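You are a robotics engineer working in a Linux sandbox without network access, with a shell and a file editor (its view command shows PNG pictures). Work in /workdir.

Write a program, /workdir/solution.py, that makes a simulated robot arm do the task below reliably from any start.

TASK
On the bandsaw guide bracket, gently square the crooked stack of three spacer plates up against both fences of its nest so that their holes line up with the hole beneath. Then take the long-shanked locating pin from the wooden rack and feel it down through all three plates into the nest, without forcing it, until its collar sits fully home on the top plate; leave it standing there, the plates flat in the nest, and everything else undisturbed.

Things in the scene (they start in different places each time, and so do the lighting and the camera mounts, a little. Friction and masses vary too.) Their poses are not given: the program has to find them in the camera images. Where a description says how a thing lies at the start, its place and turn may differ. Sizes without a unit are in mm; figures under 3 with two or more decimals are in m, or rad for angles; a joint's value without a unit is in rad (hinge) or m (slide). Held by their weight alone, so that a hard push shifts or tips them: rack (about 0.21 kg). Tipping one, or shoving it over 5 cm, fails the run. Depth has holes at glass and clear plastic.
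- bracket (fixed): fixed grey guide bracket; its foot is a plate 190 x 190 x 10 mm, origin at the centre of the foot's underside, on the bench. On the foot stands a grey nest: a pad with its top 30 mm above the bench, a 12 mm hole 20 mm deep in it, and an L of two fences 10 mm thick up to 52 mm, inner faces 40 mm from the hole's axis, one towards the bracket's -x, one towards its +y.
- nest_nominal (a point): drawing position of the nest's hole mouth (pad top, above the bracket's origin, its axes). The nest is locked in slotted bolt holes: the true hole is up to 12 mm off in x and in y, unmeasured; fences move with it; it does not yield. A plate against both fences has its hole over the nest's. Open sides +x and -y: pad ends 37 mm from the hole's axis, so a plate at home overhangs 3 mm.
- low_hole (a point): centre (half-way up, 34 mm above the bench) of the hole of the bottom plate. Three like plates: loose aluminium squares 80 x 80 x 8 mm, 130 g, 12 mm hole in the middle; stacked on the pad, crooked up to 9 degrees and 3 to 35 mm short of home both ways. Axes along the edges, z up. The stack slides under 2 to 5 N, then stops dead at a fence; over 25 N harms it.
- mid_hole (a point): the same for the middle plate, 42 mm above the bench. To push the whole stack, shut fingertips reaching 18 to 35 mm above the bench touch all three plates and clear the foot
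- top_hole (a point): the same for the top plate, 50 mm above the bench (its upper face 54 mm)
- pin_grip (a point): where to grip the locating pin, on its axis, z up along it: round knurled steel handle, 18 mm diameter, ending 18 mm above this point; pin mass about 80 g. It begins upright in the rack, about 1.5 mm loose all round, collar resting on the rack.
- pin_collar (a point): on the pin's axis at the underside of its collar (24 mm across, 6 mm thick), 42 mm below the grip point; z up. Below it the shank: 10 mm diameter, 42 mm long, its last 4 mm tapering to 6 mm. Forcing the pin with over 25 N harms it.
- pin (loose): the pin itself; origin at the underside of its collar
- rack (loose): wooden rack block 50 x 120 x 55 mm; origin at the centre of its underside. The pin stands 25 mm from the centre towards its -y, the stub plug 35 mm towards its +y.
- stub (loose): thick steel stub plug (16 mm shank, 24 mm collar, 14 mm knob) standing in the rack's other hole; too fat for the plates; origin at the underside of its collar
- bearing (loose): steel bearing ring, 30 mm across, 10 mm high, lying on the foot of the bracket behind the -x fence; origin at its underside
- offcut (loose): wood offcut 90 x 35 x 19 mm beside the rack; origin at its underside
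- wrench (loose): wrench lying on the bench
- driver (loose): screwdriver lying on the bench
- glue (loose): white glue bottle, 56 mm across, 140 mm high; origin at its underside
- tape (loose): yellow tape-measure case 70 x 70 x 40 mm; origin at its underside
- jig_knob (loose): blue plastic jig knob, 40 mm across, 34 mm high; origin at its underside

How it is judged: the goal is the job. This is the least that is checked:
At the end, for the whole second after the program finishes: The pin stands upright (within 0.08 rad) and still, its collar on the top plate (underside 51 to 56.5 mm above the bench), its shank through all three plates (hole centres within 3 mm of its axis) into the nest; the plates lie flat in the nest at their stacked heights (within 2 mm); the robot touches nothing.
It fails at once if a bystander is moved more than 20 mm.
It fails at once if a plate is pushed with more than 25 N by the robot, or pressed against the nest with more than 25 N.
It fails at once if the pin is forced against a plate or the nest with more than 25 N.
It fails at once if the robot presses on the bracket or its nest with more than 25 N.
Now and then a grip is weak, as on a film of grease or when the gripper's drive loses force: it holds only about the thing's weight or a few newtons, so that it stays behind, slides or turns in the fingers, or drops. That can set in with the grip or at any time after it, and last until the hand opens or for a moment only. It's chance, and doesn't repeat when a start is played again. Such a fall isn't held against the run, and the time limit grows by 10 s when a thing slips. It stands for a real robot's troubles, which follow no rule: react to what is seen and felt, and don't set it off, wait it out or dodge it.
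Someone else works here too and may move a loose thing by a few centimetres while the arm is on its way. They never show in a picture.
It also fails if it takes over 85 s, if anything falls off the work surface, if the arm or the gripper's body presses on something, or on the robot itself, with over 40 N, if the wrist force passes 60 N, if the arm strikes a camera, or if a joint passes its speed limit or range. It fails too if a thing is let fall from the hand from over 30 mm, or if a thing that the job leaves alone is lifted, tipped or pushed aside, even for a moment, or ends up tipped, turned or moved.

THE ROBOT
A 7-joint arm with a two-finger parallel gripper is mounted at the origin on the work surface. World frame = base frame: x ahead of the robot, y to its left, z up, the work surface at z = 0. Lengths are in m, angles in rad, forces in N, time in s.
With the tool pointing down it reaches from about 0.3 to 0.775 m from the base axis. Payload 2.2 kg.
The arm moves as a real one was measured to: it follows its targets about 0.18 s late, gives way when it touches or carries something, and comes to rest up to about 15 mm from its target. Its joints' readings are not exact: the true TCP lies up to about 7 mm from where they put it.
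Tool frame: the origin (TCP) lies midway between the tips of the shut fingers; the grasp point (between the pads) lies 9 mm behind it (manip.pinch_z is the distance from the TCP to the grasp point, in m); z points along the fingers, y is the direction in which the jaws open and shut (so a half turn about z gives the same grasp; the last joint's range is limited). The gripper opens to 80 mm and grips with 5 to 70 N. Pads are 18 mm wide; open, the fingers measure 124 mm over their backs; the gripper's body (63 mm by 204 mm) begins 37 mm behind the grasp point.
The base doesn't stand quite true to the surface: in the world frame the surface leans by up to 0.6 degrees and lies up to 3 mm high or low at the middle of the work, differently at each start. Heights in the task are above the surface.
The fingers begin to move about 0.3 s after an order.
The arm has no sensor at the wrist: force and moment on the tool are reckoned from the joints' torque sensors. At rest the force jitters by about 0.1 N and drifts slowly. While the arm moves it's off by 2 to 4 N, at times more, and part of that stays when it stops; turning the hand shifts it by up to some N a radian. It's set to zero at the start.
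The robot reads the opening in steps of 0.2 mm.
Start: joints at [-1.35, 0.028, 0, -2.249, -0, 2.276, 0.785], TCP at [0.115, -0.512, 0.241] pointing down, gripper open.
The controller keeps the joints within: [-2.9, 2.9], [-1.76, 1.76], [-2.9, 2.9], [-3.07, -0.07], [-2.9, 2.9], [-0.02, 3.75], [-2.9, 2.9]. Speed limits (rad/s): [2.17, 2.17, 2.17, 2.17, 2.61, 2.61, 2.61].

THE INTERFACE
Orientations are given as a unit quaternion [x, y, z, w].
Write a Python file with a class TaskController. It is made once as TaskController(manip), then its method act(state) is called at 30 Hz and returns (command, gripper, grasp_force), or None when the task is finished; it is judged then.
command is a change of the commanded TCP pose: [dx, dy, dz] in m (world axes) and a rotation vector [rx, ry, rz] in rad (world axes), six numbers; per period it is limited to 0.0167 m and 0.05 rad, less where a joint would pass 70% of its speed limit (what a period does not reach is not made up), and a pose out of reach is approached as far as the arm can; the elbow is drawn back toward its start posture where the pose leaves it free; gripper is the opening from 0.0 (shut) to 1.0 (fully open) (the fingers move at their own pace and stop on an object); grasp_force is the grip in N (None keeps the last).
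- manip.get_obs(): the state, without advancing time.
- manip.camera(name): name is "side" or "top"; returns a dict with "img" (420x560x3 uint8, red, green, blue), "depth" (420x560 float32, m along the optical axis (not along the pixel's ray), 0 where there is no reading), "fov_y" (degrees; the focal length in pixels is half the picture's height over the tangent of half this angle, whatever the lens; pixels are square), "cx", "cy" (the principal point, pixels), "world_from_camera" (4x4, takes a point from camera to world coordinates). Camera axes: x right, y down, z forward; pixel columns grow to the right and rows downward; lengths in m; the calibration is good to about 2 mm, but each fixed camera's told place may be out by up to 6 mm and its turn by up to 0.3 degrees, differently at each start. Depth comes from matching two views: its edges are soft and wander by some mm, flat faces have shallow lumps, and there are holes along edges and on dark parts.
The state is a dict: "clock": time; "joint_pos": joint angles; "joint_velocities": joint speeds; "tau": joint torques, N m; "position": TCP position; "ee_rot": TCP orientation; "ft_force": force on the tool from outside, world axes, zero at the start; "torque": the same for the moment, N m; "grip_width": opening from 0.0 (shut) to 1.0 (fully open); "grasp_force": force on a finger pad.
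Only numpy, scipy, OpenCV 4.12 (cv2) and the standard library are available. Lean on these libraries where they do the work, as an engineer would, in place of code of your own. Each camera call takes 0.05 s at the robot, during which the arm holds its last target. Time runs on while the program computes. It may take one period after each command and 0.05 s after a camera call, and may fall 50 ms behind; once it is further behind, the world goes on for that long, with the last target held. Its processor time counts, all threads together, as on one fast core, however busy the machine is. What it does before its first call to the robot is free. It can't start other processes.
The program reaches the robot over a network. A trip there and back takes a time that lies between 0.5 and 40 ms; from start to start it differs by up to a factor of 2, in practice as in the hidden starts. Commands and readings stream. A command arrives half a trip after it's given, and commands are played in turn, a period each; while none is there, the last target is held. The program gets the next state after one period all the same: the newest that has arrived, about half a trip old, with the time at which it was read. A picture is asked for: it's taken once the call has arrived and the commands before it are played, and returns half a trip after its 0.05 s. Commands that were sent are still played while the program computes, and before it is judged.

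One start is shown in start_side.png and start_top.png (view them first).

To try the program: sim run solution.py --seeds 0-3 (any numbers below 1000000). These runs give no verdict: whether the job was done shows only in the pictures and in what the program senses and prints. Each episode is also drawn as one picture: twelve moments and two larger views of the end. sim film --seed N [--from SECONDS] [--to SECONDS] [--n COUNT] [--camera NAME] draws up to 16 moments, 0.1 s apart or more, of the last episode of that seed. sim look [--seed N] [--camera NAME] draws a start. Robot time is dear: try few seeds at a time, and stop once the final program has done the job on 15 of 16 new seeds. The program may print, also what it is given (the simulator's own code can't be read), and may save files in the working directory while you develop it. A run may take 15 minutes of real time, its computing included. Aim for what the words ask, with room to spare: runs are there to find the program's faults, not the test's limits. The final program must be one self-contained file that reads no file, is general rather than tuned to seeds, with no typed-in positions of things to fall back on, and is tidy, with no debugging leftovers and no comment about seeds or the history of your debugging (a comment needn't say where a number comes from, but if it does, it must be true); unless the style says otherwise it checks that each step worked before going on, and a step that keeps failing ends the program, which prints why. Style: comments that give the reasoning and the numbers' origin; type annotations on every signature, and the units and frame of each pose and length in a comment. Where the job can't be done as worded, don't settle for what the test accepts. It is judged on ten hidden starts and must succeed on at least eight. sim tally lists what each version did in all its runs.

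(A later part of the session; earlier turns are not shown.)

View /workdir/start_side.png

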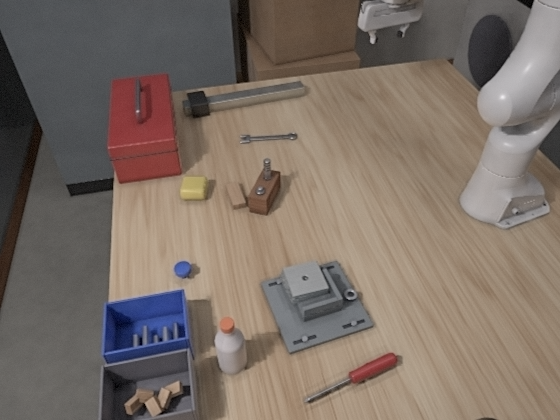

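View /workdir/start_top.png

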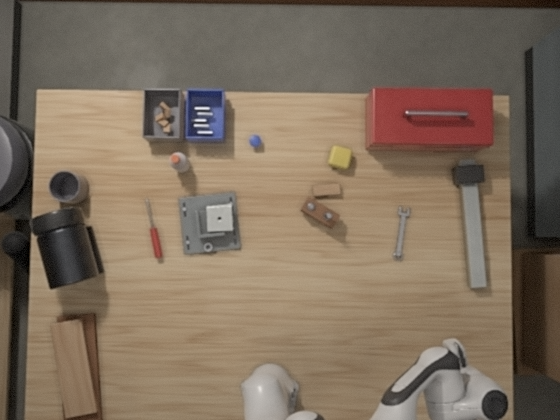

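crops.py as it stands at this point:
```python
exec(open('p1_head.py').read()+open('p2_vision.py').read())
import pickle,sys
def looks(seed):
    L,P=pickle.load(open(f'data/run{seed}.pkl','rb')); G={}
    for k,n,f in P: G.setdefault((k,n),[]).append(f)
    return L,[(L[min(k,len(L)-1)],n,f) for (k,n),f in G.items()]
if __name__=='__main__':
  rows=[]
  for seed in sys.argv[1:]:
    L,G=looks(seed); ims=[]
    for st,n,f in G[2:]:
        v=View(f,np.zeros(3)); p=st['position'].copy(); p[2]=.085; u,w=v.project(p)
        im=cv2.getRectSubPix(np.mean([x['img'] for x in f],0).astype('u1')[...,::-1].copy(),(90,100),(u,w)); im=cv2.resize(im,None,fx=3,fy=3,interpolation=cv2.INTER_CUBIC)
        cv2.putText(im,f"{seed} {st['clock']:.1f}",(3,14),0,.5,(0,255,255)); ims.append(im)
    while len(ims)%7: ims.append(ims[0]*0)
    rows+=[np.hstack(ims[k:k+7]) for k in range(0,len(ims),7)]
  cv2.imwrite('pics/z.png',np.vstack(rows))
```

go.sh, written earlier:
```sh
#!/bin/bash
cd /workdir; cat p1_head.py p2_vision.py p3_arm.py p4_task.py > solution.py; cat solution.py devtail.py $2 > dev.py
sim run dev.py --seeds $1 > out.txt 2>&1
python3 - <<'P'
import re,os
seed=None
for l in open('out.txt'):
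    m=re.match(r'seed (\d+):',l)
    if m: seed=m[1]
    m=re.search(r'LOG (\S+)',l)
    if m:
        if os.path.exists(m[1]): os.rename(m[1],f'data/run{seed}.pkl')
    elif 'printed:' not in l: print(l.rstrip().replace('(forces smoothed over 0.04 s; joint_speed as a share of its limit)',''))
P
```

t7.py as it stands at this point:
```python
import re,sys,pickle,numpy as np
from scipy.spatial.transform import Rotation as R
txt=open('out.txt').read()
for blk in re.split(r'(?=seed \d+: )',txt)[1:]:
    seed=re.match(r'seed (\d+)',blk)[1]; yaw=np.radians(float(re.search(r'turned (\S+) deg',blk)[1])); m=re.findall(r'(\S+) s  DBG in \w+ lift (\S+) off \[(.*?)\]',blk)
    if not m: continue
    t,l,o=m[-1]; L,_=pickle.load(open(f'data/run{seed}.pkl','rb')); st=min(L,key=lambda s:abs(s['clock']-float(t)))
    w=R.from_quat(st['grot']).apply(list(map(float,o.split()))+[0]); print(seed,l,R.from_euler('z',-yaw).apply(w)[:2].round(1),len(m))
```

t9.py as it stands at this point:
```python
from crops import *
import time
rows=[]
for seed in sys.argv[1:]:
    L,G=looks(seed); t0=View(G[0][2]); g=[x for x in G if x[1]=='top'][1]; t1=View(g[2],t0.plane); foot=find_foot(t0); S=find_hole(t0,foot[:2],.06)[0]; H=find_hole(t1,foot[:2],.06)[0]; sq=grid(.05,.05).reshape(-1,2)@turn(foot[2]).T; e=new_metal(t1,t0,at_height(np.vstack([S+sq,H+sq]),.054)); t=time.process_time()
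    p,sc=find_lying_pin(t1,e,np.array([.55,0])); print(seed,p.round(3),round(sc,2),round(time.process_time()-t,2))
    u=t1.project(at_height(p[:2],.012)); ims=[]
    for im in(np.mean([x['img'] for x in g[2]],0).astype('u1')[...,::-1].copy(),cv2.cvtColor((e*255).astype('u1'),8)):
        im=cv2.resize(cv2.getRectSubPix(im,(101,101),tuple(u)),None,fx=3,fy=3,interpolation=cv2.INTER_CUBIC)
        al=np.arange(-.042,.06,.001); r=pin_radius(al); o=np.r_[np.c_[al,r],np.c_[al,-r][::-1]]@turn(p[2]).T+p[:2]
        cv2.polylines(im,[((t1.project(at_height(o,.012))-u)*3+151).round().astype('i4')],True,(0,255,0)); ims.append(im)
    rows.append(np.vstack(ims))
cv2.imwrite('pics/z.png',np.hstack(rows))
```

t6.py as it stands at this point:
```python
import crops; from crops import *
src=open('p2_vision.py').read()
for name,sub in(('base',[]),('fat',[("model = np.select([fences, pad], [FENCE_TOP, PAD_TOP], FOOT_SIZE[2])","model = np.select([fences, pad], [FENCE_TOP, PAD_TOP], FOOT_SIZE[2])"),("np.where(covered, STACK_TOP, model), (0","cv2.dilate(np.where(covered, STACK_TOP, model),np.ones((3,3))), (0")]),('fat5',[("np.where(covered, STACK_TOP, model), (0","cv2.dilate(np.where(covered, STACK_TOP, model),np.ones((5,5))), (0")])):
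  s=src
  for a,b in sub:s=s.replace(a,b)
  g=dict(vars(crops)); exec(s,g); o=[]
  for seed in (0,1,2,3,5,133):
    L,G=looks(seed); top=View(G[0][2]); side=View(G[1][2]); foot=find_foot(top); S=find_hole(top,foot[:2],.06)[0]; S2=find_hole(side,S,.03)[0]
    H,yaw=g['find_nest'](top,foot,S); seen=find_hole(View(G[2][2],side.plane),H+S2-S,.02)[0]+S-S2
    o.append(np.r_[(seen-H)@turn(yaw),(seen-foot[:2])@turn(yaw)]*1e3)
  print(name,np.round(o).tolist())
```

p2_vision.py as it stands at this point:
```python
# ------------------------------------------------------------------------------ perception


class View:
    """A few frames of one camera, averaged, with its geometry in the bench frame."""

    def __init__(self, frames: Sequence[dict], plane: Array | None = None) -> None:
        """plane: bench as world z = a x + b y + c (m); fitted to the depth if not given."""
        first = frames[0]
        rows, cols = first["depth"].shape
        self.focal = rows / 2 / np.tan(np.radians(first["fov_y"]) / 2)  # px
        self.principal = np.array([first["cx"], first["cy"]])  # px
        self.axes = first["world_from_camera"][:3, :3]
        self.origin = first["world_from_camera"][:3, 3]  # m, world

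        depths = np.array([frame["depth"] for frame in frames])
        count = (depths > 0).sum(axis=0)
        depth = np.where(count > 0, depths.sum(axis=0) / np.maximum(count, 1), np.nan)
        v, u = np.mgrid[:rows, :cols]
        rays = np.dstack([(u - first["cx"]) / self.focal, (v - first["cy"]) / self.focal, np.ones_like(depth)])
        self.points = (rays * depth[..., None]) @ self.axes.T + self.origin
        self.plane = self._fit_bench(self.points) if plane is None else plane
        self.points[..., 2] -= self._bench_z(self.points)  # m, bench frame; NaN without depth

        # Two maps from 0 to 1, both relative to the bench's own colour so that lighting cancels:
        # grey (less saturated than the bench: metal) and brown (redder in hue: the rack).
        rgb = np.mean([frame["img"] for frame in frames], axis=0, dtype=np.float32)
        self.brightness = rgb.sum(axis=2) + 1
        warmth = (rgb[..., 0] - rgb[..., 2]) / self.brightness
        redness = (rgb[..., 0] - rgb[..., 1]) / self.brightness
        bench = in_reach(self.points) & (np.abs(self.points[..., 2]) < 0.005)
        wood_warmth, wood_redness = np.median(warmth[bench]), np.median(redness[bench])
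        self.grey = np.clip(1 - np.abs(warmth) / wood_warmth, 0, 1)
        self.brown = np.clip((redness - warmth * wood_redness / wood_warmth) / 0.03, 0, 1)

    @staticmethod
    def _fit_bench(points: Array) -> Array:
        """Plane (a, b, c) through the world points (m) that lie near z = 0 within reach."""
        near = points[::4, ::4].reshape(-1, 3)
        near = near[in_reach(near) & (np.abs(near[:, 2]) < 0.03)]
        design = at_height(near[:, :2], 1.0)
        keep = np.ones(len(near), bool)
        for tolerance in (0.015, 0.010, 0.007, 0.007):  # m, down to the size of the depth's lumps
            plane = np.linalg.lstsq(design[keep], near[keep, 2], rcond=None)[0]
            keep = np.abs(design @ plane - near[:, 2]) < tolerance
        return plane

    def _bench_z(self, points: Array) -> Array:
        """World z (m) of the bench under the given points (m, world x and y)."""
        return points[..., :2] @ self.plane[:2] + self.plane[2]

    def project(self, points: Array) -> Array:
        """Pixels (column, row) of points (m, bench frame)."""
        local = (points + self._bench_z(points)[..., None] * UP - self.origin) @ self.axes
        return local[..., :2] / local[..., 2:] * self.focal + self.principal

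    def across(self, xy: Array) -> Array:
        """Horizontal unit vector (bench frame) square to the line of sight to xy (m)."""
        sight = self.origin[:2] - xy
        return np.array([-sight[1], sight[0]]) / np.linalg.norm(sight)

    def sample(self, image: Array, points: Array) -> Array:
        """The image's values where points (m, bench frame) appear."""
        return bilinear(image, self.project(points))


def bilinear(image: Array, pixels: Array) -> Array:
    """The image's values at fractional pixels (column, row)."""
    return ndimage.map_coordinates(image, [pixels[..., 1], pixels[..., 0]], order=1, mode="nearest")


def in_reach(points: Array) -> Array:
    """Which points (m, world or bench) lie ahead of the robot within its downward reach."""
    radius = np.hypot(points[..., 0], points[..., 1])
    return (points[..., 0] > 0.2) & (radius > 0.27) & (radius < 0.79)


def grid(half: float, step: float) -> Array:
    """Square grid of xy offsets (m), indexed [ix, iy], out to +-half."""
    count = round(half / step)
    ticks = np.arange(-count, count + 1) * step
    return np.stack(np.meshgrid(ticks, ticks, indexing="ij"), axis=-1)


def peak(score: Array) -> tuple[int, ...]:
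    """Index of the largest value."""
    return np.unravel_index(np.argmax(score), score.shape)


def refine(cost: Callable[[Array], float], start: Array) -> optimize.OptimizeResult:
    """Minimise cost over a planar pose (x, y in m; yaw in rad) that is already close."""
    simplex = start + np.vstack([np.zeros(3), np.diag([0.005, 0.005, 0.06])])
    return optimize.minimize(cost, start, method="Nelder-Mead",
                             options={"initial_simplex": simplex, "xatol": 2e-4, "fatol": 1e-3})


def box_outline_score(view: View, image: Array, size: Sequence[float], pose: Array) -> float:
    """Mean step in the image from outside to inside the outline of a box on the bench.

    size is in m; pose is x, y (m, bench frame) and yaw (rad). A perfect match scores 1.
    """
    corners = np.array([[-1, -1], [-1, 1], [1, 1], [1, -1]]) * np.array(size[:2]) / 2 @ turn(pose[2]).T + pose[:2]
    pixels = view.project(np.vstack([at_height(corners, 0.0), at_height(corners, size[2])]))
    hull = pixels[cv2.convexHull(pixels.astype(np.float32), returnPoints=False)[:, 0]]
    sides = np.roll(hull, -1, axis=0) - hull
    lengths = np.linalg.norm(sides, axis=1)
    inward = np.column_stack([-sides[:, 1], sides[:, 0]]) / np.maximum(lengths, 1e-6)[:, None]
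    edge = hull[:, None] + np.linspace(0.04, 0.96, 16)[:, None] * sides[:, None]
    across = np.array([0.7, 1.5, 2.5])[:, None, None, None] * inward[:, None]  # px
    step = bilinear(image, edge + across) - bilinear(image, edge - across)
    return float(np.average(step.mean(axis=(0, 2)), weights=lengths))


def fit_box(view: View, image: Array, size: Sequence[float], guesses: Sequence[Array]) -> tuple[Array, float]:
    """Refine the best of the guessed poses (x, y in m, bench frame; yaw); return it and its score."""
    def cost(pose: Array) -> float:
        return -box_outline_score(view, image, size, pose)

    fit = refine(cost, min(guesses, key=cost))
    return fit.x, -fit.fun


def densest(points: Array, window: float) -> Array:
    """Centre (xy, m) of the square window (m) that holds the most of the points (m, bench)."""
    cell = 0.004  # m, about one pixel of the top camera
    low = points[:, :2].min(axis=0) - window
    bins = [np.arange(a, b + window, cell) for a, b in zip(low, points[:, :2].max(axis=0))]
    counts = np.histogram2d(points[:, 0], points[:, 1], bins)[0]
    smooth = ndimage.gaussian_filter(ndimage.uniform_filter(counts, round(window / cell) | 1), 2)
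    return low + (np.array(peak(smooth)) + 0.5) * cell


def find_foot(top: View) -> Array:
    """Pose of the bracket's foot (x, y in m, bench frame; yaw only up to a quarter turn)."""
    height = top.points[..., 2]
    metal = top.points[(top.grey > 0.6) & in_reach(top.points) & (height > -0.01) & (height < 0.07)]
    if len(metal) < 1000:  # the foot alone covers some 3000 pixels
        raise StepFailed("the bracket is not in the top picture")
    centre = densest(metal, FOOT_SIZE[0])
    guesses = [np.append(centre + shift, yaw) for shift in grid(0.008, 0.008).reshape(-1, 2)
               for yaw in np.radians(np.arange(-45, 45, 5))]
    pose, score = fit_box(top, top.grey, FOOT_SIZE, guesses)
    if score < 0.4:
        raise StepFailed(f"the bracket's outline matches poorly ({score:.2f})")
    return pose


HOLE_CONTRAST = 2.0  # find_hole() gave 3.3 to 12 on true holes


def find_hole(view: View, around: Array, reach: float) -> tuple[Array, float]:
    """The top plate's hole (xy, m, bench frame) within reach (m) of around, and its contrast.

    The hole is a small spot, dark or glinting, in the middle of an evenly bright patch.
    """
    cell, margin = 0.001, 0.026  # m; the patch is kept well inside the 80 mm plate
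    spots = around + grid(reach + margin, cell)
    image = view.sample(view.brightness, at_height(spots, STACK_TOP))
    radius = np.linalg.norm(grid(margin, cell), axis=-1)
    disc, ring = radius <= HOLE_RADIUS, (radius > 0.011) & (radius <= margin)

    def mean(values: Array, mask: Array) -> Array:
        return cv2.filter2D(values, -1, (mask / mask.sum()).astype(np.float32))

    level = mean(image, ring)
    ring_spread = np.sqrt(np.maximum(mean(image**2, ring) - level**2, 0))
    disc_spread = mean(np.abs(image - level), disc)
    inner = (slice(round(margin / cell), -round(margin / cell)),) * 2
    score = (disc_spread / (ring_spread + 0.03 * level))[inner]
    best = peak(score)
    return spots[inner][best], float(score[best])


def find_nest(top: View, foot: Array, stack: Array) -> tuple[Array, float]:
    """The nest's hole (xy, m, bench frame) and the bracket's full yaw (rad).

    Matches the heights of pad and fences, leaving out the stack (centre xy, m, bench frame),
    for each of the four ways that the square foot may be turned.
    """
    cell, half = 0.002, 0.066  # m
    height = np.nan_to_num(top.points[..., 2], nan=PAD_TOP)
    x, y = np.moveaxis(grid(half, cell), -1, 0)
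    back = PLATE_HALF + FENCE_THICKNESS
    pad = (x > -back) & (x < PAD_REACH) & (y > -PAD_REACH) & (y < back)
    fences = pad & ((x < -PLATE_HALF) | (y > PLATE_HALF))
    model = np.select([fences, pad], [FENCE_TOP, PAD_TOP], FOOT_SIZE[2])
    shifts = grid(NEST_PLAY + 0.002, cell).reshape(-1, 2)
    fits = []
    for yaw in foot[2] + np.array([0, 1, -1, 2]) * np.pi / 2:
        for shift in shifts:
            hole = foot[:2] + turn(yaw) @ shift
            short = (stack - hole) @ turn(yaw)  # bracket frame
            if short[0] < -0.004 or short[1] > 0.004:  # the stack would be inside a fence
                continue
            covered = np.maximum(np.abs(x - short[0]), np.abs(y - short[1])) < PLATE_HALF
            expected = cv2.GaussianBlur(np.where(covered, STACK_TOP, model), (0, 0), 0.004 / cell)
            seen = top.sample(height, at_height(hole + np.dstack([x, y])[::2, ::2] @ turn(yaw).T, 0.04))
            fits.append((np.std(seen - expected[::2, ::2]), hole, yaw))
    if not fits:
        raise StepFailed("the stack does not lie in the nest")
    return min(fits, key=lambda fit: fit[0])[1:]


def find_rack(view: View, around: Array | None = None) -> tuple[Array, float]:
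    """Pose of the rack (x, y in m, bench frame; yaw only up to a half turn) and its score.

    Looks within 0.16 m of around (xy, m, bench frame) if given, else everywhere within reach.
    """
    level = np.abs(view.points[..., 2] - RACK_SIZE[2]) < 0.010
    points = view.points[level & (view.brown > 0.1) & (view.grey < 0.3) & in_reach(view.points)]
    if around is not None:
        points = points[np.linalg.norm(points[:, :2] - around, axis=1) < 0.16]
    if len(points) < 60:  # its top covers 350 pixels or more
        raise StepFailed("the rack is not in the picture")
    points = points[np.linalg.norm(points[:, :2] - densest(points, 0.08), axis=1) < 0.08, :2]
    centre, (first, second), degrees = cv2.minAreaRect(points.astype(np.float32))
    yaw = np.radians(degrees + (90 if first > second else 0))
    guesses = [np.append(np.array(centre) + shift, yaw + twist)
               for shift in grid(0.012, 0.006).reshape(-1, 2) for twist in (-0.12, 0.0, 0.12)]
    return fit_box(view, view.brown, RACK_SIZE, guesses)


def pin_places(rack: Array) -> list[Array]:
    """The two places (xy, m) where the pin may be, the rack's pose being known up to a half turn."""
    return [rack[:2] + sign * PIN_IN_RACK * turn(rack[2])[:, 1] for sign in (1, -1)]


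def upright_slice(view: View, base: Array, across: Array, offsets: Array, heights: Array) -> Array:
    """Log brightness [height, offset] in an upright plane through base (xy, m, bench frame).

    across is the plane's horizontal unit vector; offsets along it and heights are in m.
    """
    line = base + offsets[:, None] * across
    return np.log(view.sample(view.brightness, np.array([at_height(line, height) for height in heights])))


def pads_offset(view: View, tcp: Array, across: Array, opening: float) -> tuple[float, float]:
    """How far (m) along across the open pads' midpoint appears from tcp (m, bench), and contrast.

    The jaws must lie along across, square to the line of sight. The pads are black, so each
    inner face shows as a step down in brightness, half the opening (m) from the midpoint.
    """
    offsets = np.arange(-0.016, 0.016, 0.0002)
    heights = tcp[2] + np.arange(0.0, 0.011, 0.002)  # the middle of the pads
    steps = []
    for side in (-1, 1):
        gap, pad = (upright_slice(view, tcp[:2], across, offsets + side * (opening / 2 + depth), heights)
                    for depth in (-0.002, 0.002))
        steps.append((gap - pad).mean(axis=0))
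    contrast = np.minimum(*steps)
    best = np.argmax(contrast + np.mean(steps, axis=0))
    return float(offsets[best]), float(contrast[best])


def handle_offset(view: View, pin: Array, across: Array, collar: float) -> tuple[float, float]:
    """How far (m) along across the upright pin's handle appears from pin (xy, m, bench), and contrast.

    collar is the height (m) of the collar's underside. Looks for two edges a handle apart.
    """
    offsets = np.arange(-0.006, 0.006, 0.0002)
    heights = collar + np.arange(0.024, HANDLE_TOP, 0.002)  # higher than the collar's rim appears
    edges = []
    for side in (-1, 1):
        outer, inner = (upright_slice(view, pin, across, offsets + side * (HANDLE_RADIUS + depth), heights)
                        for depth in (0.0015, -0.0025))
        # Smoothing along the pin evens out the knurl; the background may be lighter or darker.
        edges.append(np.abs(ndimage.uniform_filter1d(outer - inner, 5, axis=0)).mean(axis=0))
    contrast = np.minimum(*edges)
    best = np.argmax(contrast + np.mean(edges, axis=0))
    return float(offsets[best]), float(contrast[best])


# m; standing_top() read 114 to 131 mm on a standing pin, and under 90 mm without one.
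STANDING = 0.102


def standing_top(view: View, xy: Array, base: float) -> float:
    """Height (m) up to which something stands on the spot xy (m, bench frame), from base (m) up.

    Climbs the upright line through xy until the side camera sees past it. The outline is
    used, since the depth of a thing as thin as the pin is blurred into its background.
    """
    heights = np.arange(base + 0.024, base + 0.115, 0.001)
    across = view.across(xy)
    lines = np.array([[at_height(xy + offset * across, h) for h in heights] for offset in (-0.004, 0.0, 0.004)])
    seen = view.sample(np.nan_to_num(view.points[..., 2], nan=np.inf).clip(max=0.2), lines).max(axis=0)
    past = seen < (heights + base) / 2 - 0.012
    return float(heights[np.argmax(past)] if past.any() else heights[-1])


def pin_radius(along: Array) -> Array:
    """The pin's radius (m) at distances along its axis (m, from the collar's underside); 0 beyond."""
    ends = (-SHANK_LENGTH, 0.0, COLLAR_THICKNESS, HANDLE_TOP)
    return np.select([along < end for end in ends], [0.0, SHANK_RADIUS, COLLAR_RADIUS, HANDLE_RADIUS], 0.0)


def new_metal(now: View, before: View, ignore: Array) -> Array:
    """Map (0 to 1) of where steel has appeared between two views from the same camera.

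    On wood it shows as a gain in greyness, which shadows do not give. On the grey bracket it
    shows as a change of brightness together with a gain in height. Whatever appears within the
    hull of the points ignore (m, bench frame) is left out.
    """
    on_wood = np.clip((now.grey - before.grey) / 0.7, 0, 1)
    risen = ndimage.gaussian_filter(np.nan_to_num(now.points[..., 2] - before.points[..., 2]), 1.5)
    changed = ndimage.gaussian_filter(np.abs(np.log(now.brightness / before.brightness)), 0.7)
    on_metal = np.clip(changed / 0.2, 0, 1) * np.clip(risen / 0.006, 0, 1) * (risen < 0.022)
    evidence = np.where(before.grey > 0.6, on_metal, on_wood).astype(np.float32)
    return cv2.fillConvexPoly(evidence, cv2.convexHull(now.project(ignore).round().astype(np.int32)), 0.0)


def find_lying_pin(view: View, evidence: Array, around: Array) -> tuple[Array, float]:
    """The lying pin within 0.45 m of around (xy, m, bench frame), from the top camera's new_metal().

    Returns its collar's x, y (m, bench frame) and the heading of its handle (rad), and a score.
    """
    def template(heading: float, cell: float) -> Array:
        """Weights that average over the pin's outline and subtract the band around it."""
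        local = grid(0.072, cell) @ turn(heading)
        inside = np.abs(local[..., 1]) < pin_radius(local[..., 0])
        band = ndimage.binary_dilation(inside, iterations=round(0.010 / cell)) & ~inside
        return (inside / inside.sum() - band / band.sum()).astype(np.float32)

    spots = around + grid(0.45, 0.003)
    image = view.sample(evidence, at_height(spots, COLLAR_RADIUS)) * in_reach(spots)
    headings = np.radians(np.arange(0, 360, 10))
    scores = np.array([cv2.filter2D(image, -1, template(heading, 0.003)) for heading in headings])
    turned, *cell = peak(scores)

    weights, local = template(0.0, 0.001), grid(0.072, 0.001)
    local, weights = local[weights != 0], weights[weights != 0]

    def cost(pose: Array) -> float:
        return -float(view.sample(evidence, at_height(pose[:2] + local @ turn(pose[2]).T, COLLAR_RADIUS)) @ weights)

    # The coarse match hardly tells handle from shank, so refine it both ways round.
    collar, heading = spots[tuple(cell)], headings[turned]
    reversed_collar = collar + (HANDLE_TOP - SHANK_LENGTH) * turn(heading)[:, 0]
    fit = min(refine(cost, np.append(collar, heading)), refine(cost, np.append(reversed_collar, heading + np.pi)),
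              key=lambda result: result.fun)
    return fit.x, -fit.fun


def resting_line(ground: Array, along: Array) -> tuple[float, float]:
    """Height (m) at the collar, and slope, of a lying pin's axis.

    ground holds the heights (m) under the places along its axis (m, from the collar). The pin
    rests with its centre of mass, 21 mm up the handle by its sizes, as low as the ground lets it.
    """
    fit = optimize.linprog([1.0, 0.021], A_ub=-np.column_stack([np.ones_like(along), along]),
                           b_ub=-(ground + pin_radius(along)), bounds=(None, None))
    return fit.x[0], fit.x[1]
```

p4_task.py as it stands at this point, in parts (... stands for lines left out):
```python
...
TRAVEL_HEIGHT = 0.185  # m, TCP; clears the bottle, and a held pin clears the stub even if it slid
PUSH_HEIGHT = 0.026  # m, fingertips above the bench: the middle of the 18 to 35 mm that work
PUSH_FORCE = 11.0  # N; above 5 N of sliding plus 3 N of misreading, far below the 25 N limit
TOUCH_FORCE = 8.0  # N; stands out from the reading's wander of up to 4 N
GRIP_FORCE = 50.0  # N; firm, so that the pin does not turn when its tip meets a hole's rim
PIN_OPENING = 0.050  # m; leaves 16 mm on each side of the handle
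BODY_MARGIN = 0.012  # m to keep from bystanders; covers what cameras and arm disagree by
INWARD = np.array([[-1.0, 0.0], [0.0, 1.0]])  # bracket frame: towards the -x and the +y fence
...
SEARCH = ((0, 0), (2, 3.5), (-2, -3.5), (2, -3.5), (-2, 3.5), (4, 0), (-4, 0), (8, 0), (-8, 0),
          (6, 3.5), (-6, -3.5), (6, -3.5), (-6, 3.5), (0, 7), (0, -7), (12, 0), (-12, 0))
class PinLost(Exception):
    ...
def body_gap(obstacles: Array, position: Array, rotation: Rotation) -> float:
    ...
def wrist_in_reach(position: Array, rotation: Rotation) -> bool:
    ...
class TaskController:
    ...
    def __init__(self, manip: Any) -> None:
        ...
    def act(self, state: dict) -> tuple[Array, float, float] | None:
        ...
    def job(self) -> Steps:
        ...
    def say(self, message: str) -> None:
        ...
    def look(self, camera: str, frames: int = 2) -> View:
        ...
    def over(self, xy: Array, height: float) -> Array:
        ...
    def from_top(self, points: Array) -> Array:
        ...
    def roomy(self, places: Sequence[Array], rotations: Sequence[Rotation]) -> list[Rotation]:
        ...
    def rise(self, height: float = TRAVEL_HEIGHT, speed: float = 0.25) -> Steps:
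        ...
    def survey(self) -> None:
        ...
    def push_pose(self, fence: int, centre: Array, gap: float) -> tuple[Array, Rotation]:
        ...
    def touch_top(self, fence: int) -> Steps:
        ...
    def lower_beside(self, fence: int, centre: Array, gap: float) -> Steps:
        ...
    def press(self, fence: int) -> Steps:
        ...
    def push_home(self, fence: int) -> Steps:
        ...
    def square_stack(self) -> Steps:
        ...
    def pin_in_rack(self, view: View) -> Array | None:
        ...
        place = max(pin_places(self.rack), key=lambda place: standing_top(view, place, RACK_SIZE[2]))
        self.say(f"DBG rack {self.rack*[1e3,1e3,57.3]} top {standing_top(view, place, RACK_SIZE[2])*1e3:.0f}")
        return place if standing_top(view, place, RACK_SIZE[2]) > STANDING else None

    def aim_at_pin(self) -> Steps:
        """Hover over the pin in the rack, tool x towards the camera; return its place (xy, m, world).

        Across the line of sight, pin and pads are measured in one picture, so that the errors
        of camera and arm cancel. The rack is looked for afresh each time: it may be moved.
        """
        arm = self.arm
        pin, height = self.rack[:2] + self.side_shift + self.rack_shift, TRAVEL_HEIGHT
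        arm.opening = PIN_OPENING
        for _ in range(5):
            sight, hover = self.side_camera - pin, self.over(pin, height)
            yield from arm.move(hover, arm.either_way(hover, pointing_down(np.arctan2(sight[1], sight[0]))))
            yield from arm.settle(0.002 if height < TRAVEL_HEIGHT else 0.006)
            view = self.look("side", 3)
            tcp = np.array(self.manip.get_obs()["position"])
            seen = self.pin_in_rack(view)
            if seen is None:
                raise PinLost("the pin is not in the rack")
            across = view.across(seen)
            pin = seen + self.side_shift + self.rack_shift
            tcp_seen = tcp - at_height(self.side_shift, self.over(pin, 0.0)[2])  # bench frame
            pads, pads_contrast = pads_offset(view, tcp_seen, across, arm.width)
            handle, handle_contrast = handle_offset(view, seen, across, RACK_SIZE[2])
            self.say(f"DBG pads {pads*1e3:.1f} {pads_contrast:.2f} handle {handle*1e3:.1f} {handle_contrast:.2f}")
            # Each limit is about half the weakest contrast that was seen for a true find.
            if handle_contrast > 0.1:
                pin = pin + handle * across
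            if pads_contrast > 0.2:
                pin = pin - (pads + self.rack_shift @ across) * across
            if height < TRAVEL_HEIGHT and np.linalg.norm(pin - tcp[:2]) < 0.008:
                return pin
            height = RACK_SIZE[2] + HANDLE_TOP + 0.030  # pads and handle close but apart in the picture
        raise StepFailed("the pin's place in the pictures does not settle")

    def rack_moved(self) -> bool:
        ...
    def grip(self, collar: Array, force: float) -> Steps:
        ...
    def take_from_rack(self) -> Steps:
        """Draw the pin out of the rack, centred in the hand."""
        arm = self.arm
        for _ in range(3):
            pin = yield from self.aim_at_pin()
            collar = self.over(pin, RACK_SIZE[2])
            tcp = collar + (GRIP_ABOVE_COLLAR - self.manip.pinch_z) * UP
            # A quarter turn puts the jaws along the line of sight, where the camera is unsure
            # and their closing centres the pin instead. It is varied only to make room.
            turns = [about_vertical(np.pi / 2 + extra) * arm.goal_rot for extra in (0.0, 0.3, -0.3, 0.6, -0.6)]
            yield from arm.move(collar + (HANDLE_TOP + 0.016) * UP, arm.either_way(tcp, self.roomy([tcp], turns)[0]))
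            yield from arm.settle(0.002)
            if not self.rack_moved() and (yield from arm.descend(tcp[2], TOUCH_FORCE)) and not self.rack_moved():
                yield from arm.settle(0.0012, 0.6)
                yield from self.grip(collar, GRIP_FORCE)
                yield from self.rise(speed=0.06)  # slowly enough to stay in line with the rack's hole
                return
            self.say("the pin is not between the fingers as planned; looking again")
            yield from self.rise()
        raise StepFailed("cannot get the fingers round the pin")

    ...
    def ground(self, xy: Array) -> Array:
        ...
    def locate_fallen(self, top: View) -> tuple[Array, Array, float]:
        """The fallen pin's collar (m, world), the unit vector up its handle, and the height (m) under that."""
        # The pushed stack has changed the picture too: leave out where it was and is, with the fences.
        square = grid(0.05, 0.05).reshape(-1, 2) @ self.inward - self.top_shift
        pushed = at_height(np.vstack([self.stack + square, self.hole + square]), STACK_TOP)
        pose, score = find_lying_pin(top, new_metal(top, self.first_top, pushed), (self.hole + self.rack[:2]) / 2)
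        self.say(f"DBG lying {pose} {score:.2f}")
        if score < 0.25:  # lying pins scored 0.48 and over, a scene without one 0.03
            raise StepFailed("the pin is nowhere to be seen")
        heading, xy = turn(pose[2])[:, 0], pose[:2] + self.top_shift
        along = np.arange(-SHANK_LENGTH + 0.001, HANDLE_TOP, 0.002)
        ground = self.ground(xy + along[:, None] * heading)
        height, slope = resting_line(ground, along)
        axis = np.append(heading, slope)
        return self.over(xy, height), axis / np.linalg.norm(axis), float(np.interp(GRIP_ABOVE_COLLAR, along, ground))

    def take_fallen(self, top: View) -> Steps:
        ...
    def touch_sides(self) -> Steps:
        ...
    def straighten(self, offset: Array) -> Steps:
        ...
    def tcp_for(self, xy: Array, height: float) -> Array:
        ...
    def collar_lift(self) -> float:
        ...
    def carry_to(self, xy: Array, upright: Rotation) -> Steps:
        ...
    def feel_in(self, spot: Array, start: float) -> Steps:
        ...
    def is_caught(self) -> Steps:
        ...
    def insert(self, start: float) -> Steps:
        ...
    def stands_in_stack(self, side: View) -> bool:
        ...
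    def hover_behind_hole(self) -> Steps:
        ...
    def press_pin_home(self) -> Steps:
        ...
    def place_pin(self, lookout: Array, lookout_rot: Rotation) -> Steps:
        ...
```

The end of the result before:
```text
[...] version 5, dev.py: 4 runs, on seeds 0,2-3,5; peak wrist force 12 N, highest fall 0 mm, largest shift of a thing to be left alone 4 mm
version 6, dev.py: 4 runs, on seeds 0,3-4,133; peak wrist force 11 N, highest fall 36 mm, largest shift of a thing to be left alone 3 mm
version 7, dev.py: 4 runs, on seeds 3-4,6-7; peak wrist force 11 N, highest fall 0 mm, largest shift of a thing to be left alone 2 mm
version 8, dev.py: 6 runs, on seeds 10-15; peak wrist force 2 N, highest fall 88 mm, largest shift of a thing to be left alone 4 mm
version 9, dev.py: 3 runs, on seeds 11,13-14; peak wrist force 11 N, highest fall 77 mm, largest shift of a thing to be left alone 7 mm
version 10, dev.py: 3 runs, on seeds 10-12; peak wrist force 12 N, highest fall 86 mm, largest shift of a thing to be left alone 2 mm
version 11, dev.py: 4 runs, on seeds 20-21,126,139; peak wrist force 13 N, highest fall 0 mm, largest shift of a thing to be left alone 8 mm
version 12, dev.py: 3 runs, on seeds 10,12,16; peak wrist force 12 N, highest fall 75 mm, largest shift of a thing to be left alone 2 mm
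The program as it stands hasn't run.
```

```bash
cd /workdir; python3 t9.py 16; cp pics/z.png pics/z2.png; cat > t10.py <<'E'
exec(open('full.py').read())
import pickle,sys
np.set_printoptions(precision=1,suppress=True,linewidth=200)
def looks(seed):
    L,P=pickle.load(open(f'data/run{seed}.pkl','rb')); G={}
    for k,n,f in P: G.setdefault((k,n),[]).append(f)
    return L,[(L[min(k,len(L)-1)],n,f) for (k,n),f in G.items()]
rows=[]
for seed in (3,4,6,7,126,139,20,21,10,11,12,13,14,16):
    L,G=looks(seed); pl=View(G[1][2]).plane; k=[i for i,l in enumerate(L) if l['grasp_force']>20][0]
    j=k
    while L[j-1]['grasp_force']>.02: j-=1
    e=((L[j]['grip_width']+L[j-1]['grip_width'])*40-18)/2
    st,n,f=[g for g in G[2:] if len(g[2])==3 and g[0]['clock']<L[k]['clock']][-1]; v=View(f,pl); p=st['position']; gp=L[k]['position']; bench=L[k]['goal'][2]-(.097-.0088)
    r=find_rack(v,p[:2])[0]; pin=min(pin_places(r),key=lambda q:np.linalg.norm(q-p[:2])); a=v.across(pin); los=np.array([a[1],-a[0]]); tan=(v.origin[2]-.13)/np.linalg.norm(v.origin[:2]-pin)
    base=at_height(pin+(p-gp)[:2],p[2]-bench); o,_=pads_offset(v,base,a,.05)
    hs=np.arange(-.026,.008,.00025); sl=lambda d:upright_slice(v,base[:2],a,np.array([o-.0285,o+.0285]),base[2]+hs+d)
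    step=sl(-.0025)-sl(.0025); h=hs[np.argmax(step.min(1)+step.mean(1))]; pred=(-h/tan-.009)  # hand nearer the camera than pin
    r2=find_rack(View(G[-1][2] if G[-1][1]=='side' else G[-2][2],pl),r[:2])[0]; pin2=min(pin_places(r2),key=lambda q:np.linalg.norm(q-pin))
    print(seed,'|e| %.1f pred %.1f rack moved %.1f %.1f tan %.2f'%(e,pred*1e3,(pin2-pin)@los*1e3,(pin2-pin)@a*1e3,tan),step.min(1).max().round(2))
    if seed in(126,139,20):
        A,B=[np.mean([x['img'] for x in g[2]],0)[120:400,120:420,::-1] for g in(G[1],G[-1])]; rows.append(cv2.resize(np.clip(128+2*(B-A),0,255).astype('u1'),None,fx=2,fy=2))
cv2.imwrite('pics/z.png',np.hstack(rows))
E
python3 t10.py
```

View /workdir/pics/z.png

View /workdir/pics/z2.png

```text
16 [ 0.441 -0.25   4.595] 0.24 0.28
3 |e| 1.6 pred -3.4 rack moved 0.1 -0.3 tan 1.12 0.79
4 |e| 4.9 pred 0.8 rack moved -6.5 -22.6 tan 0.74 0.96
6 |e| 4.9 pred -0.6 rack moved 1.2 -0.1 tan 0.83 1.59
7 |e| 3.7 pred -7.7 rack moved -1.3 0.0 tan 1.18 0.91
126 |e| 1.6 pred -5.6 rack moved -3.2 2.4 tan 0.80 1.31
139 |e| 3.2 pred -0.6 rack moved 2.1 -0.4 tan 0.80 0.56
20 |e| 4.9 pred -6.6 rack moved -5.6 0.8 tan 1.24 1.74
21 |e| 3.2 pred -2.2 rack moved 1.2 0.9 tan 0.73 1.1
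Traceback (most recent call last):
  File "/workdir/t10.py", line 19, in <module>
    r2=find_rack(View(G[-1][2] if G[-1][1]=='side' else G[-2][2],pl),r[:2])[0]; pin2=min(pin_places(r2),key=lambda q:np.linalg.norm(q-pin))
       ~~~~~~~~~^^^^^^^^^^^^^^^^^^^^^^^^^^^^^^^^^^^^^^^^^^^^^^^^^^^^^^^^^^^
  File "<string>", line 289, in find_rack
StepFailed: the rack is not in the picture
```

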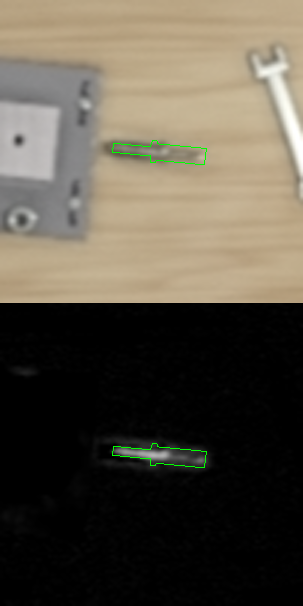

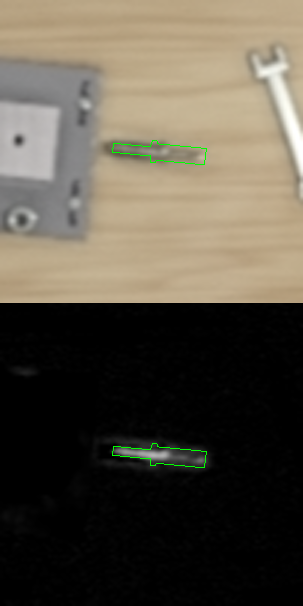

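```bash
cd /workdir; sed -i 's/for seed in (3,4,6,7,126,139,20,21,10,11,12,13,14,16)/for seed in (126,139,20)/' t10.py; python3 t10.py >/dev/null; cp pics/z.png pics/z2.png; cat > t11.py <<'E'
from crops import *
rows=[]
for seed,p in (('10',(.592,.074)),('11',(.452,-.065)),('12',(.681,-.048)),('13',(.536,-.044)),('14',(.352,-.226)),('16',(.441,-.25))):
    L,G=looks(seed); t0=View(G[0][2]); g=[x for x in G if x[1]=='top'][1]; t1=View(g[2],t0.plane); u=t1.project(at_height(np.array(p),.012))
    A,B=[np.mean([x['img'] for x in f],0) for f in(G[0][2],g[2])]
    ims=[B[...,::-1]]+[np.dstack([m*255]*3) for m in(.3+t1.grey-t0.grey,.5+np.log(t1.brightness/t0.brightness),.3+((A[...,0]-A[...,2])-(B[...,0]-B[...,2]))/50,.3+np.nan_to_num(t1.points[...,2]-t0.points[...,2])/.025)]
    rows.append(np.vstack([cv2.resize(cv2.getRectSubPix(np.clip(i,0,255).astype('u1'),(61,51),tuple(u)),None,fx=4,fy=4,interpolation=cv2.INTER_CUBIC) for i in ims]))
cv2.imwrite('pics/z.png',np.hstack(rows))
E
python3 t11.py
```

View /workdir/pics/z2.png

View /workdir/pics/z.png

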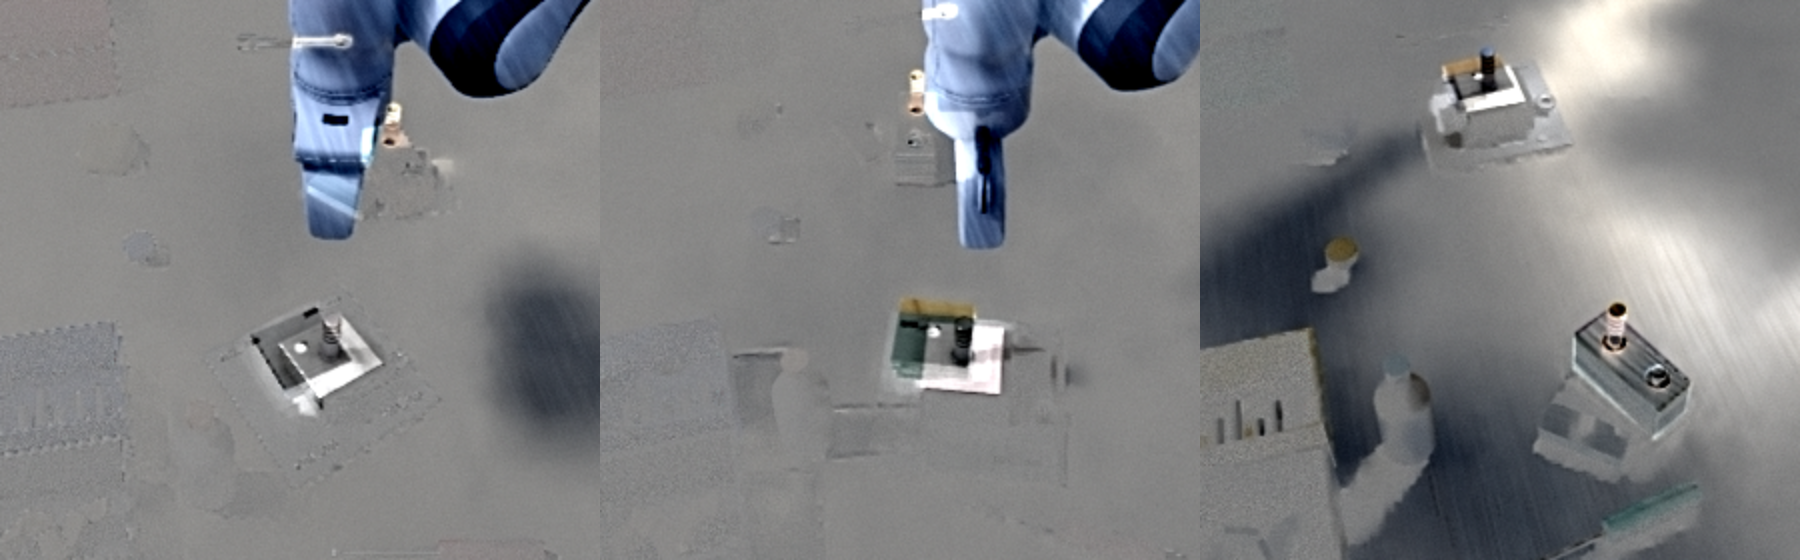

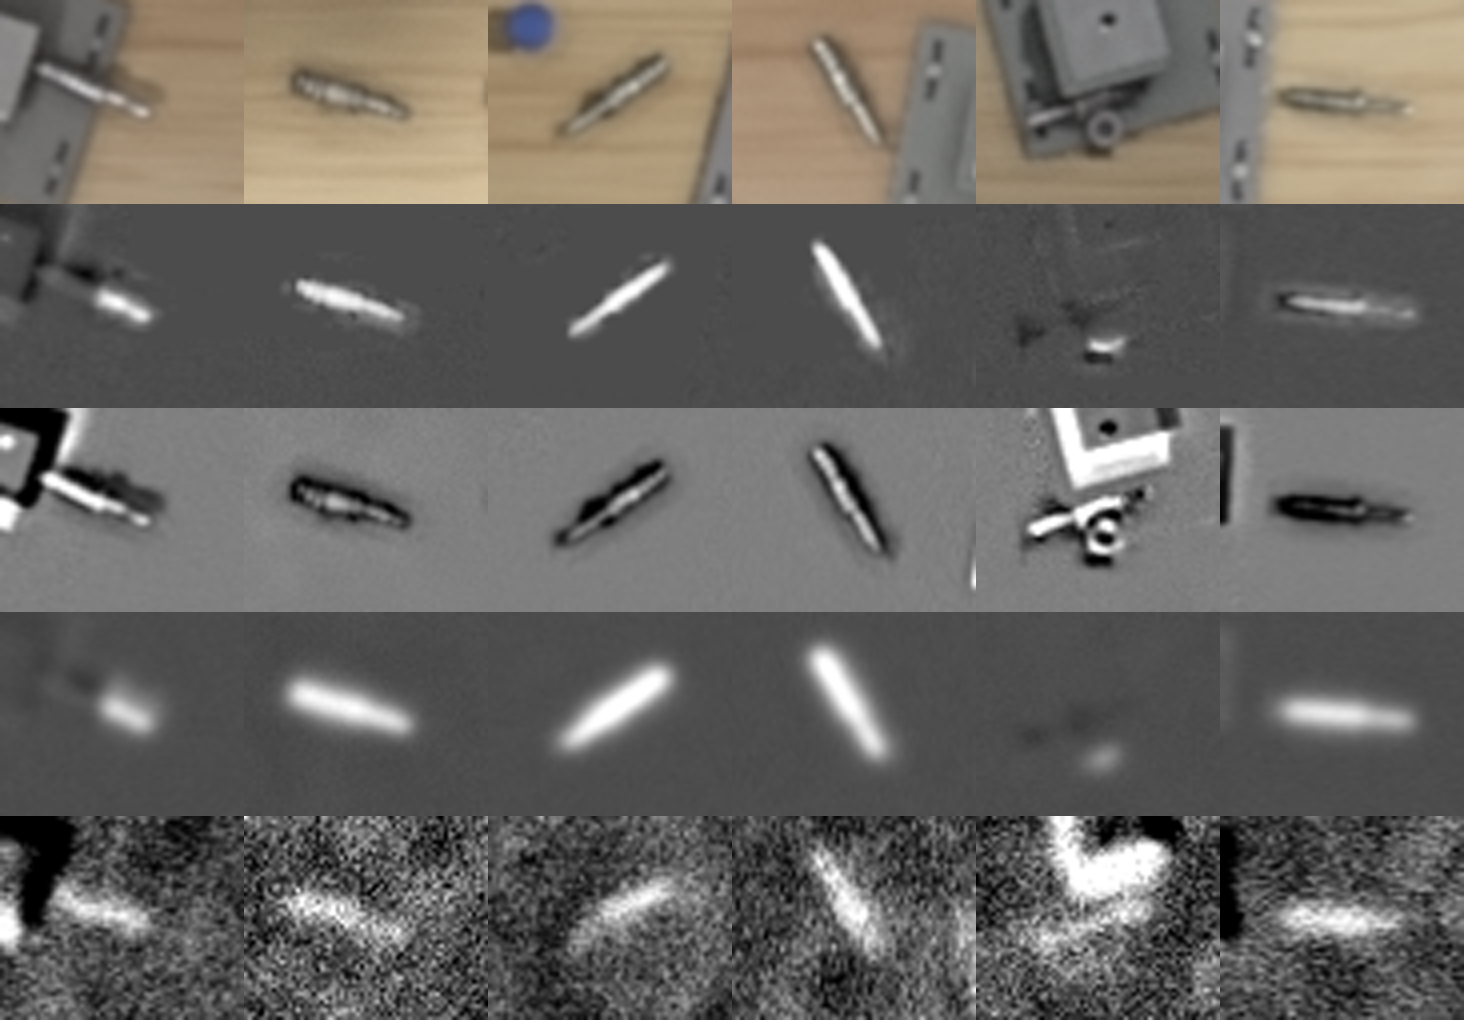

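```bash
cd /workdir; python3 - <<'E'
s=open('p2_vision.py').read()
s=s.replace("""        warmth = (rgb[..., 0] - rgb[..., 2]) / self.brightness
""","""        self.tint = rgb[..., 0] - rgb[..., 2]
        warmth = self.tint / self.brightness
""").replace("np.clip((now.grey - before.grey) / 0.7, 0, 1)","np.clip((before.tint - now.tint) / np.maximum(before.tint, 20) / 0.75, 0, 1)")
s=s.replace("""On wood it shows as a gain in greyness, which shadows do not give. On the grey bracket it
    shows as a change of brightness together with a gain in height. Whatever appears within the
    hull of the points ignore (m, bench frame) is left out.""","""On wood it takes away most of the warm tint, which shadows do far less. On the grey bracket
    it shows as a change of brightness together with a gain in height. Whatever appears within
    the hull of the points ignore (m, bench frame) is left out.""")
s=s.replace("def handle_offset(",'''def pads_nearness(view: View, tcp: Array, across: Array, opening: float) -> tuple[float, float]:
    """How much nearer (m) the camera the open pads appear than tcp (m, bench), and contrast.

    tcp must be right in height and along across. Seen from above at a slant, the pads' lower
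    ends then appear the lower the nearer they are.
    """
    drops = np.arange(-0.008, 0.026, 0.00025)  # m below the TCP
    middles = np.array([-1, 1]) * (opening / 2 + 0.0035)  # the pads are some 7 mm thick
    below, above = (upright_slice(view, tcp[:2], across, middles, tcp[2] - drops + step) for step in (-0.0025, 0.0025))
    contrast = (below - above).min(axis=1)
    best = np.argmax(contrast + (below - above).mean(axis=1))
    sight = view.origin - tcp
    # The end that shows is 5.7 mm in front of the TCP: the mean over eight logged grips.
    return float(drops[best] * np.linalg.norm(sight[:2]) / sight[2] - 0.0057), float(contrast[best])


def handle_offset(''')
open('p2_vision.py','w').write(s)
s=open('p4_task.py').read()
a=s.index("            across = view.across(seen)"); b=s.index("            if height < TRAVEL_HEIGHT and np")
s=s[:a]+'''            across = view.across(seen)
            towards = turn(-np.pi / 2) @ across  # the camera
            shift = self.side_shift + self.rack_shift
            tcp_seen = tcp - at_height(shift, self.over(tcp[:2], 0.0)[2])  # bench frame
            pads, pads_contrast = pads_offset(view, tcp_seen, across, arm.width)
            nearer, end_contrast = pads_nearness(view, tcp_seen + at_height(pads * across, 0.0), across, arm.width)
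            handle, handle_contrast = handle_offset(view, seen, across, RACK_SIZE[2])
            self.say(f"DBG pads {pads*1e3:.1f} {pads_contrast:.2f} near {nearer*1e3:.1f} {end_contrast:.2f} handle {handle*1e3:.1f} {handle_contrast:.2f}")
            # Each limit is about half the weakest contrast that was seen for a true find.
            pin = seen + shift
            if handle_contrast > 0.1:
                pin += handle * across
            if pads_contrast > 0.2:
                pin -= pads * across
                if end_contrast > 0.3 and abs(nearer) < 0.010:
                    pin -= 0.8 * nearer * towards  # not in full: an error in height reads the same
'''+s[b:]
s=s.replace("""        Across the line of sight, pin and pads are measured in one picture, so that the errors
        of camera and arm cancel. The rack is looked for afresh each time: it may be moved.""","""        Pin and pads are measured in one picture, so that the errors of camera and arm cancel.
        The rack is looked for afresh each time: it may be moved.""").replace("where the camera is unsure\n","where the camera is less sure\n")
s=s.replace("if score < 0.25:  # lying pins scored 0.48 and over, a scene without one 0.03","if score < 0.2:  # lying pins scored about 0.4 and over, a scene without one under 0.1")
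open('p4_task.py','w').write(s)
s=open('t9.py').read().replace("(101,101)","(61,61)").replace("fx=3,fy=3","fx=4,fy=4").replace("*3+151","*4+122")
open('t9.py','w').write(s)
E
python3 t9.py 10 11 12 13 14 15 16;  ./go.sh 22-25 | grep -v -e drawn -e "DBG gap" -e "DBG again" -e "DBG press" -e "DBG rack"; python3 t7.py; sim tally | tail -2
```

View /workdir/pics/z.png

```text
10 [0.592 0.072 1.261] 0.42 0.26
11 [ 0.454 -0.062  1.275] 0.39 0.26
12 [ 0.68  -0.045  5.341] 0.43 0.25
13 [ 0.537 -0.045  0.527] 0.43 0.25
14 [ 0.352 -0.226  1.965] 0.48 0.26
15 [0.724 0.019 6.313] 0.03 0.3
16 [ 0.439 -0.265  1.463] 0.38 0.25
seed 22: ran (48.4 s, 0.17 s of it while the program computed)
  peaks : {'wrist_N': 11.27, 'joint_speed': 0.51}
      0.0 s  nest at [ 0.581 -0.214], turned 7 deg; stack [12. 34.] mm short
      5.5 s  DBG height 2.8
     26.8 s  DBG hole contrast 6.8 miss [-0.487  5.444] change [ 6. -3.]
     26.8 s  stack squared; hole felt at [ 0.587 -0.223]
     28.8 s  DBG pads 1.2 0.61 near -6.6 0.60 handle -0.2 0.20
     30.3 s  DBG pads -0.0 0.60 near -4.3 0.61 handle -0.2 0.20
     35.5 s  DBG grip 17.0 50.0
     44.6 s  DBG in True lift 0.7 off [-0.112 -0.662] F [-2.397 -0.812  6.572] pad 50
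     46.9 s  DBG top 128
     46.9 s  done: the pin is home
seed 23: ran (50.29 s, 0.2 s of it while the program computed)
  peaks : {'wrist_N': 11.47, 'joint_speed': 0.52}
      0.0 s  nest at [0.538 0.193], turned -18 deg; stack [23. 20.] mm short
      7.3 s  DBG height 3.7
     28.8 s  DBG hole contrast 12.9 miss [1.483 1.828] change [7. 8.]
     28.8 s  stack squared; hole felt at [0.546 0.199]
     31.2 s  DBG pads -1.0 0.98 near 0.8 1.11 handle -1.2 0.40
     32.2 s  DBG pads -0.4 1.01 near -15.3 1.81 handle -0.8 0.52
     37.0 s  DBG grip 17.0 49.4
     46.4 s  DBG in True lift 0.0 off [-0.286  0.634] F [-2.414  1.37   6.533] pad 49
     48.8 s  DBG top 124
     48.8 s  done: the pin is home
seed 24: ran (51.69 s, 0.17 s of it while the program computed)
  peaks : {'wrist_N': 9.85, 'joint_speed': 0.51}
      0.0 s  nest at [ 0.552 -0.255], turned 1 deg; stack [10. 14.] mm short
      5.4 s  DBG height 7.8
     25.4 s  DBG hole contrast 4.2 miss [0.165 1.592] change [ 5. -6.]
     25.4 s  stack squared; hole felt at [ 0.557 -0.263]
     27.4 s  DBG pads 1.6 0.78 near -4.6 0.75 handle 0.6 0.37
     28.3 s  DBG pads 1.4 0.66 near -4.1 0.78 handle 0.6 0.34
     33.4 s  DBG grip 17.0 50.0
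     43.3 s  DBG in True lift -4.2 off [-0.834  0.034] F [-0.111  0.041  6.508] pad 50
     43.3 s  DBG caught True [ 0.639 -0.536  0.   ]
     46.0 s  DBG top 123
     49.8 s  DBG pin top 0.1
     50.4 s  done: the pin is home
seed 25: ran (48.91 s, 0.19 s of it while the program computed)
  peaks : {'wrist_N': 9.8, 'joint_speed': 0.49}
      0.0 s  nest at [0.597 0.179], turned -6 deg; stack [28. 32.] mm short
      6.9 s  DBG height 6.0
     27.7 s  DBG hole contrast 9.8 miss [4.047 6.357] change [ 9. -3.]
     27.7 s  stack squared; hole felt at [0.609 0.169]
     29.3 s  DBG pads -0.8 0.84 near 2.6 0.59 handle -1.6 0.32
     30.2 s  DBG pads -0.4 0.54 near 4.4 0.60 handle -1.6 0.34
     34.9 s  DBG grip 17.0 50.0
     45.0 s  DBG in True lift -0.5 off [1.115 0.076] F [-2.229  0.423  6.586] pad 50
     47.4 s  DBG top 125
     47.4 s  done: the pin is home
4 run
22 0.7 [-0.1 -0.7] 1
23 0.0 [0.3 0.6] 1
24 -4.2 [ 0.6 -0.5] 1
25 -0.5 [1.  0.4] 1
version 13, dev.py: 4 runs, on seeds 22-25; peak wrist force 12 N, highest fall 0 mm, largest shift of a thing to be left alone 1 mm
The program as it stands hasn't run.
```

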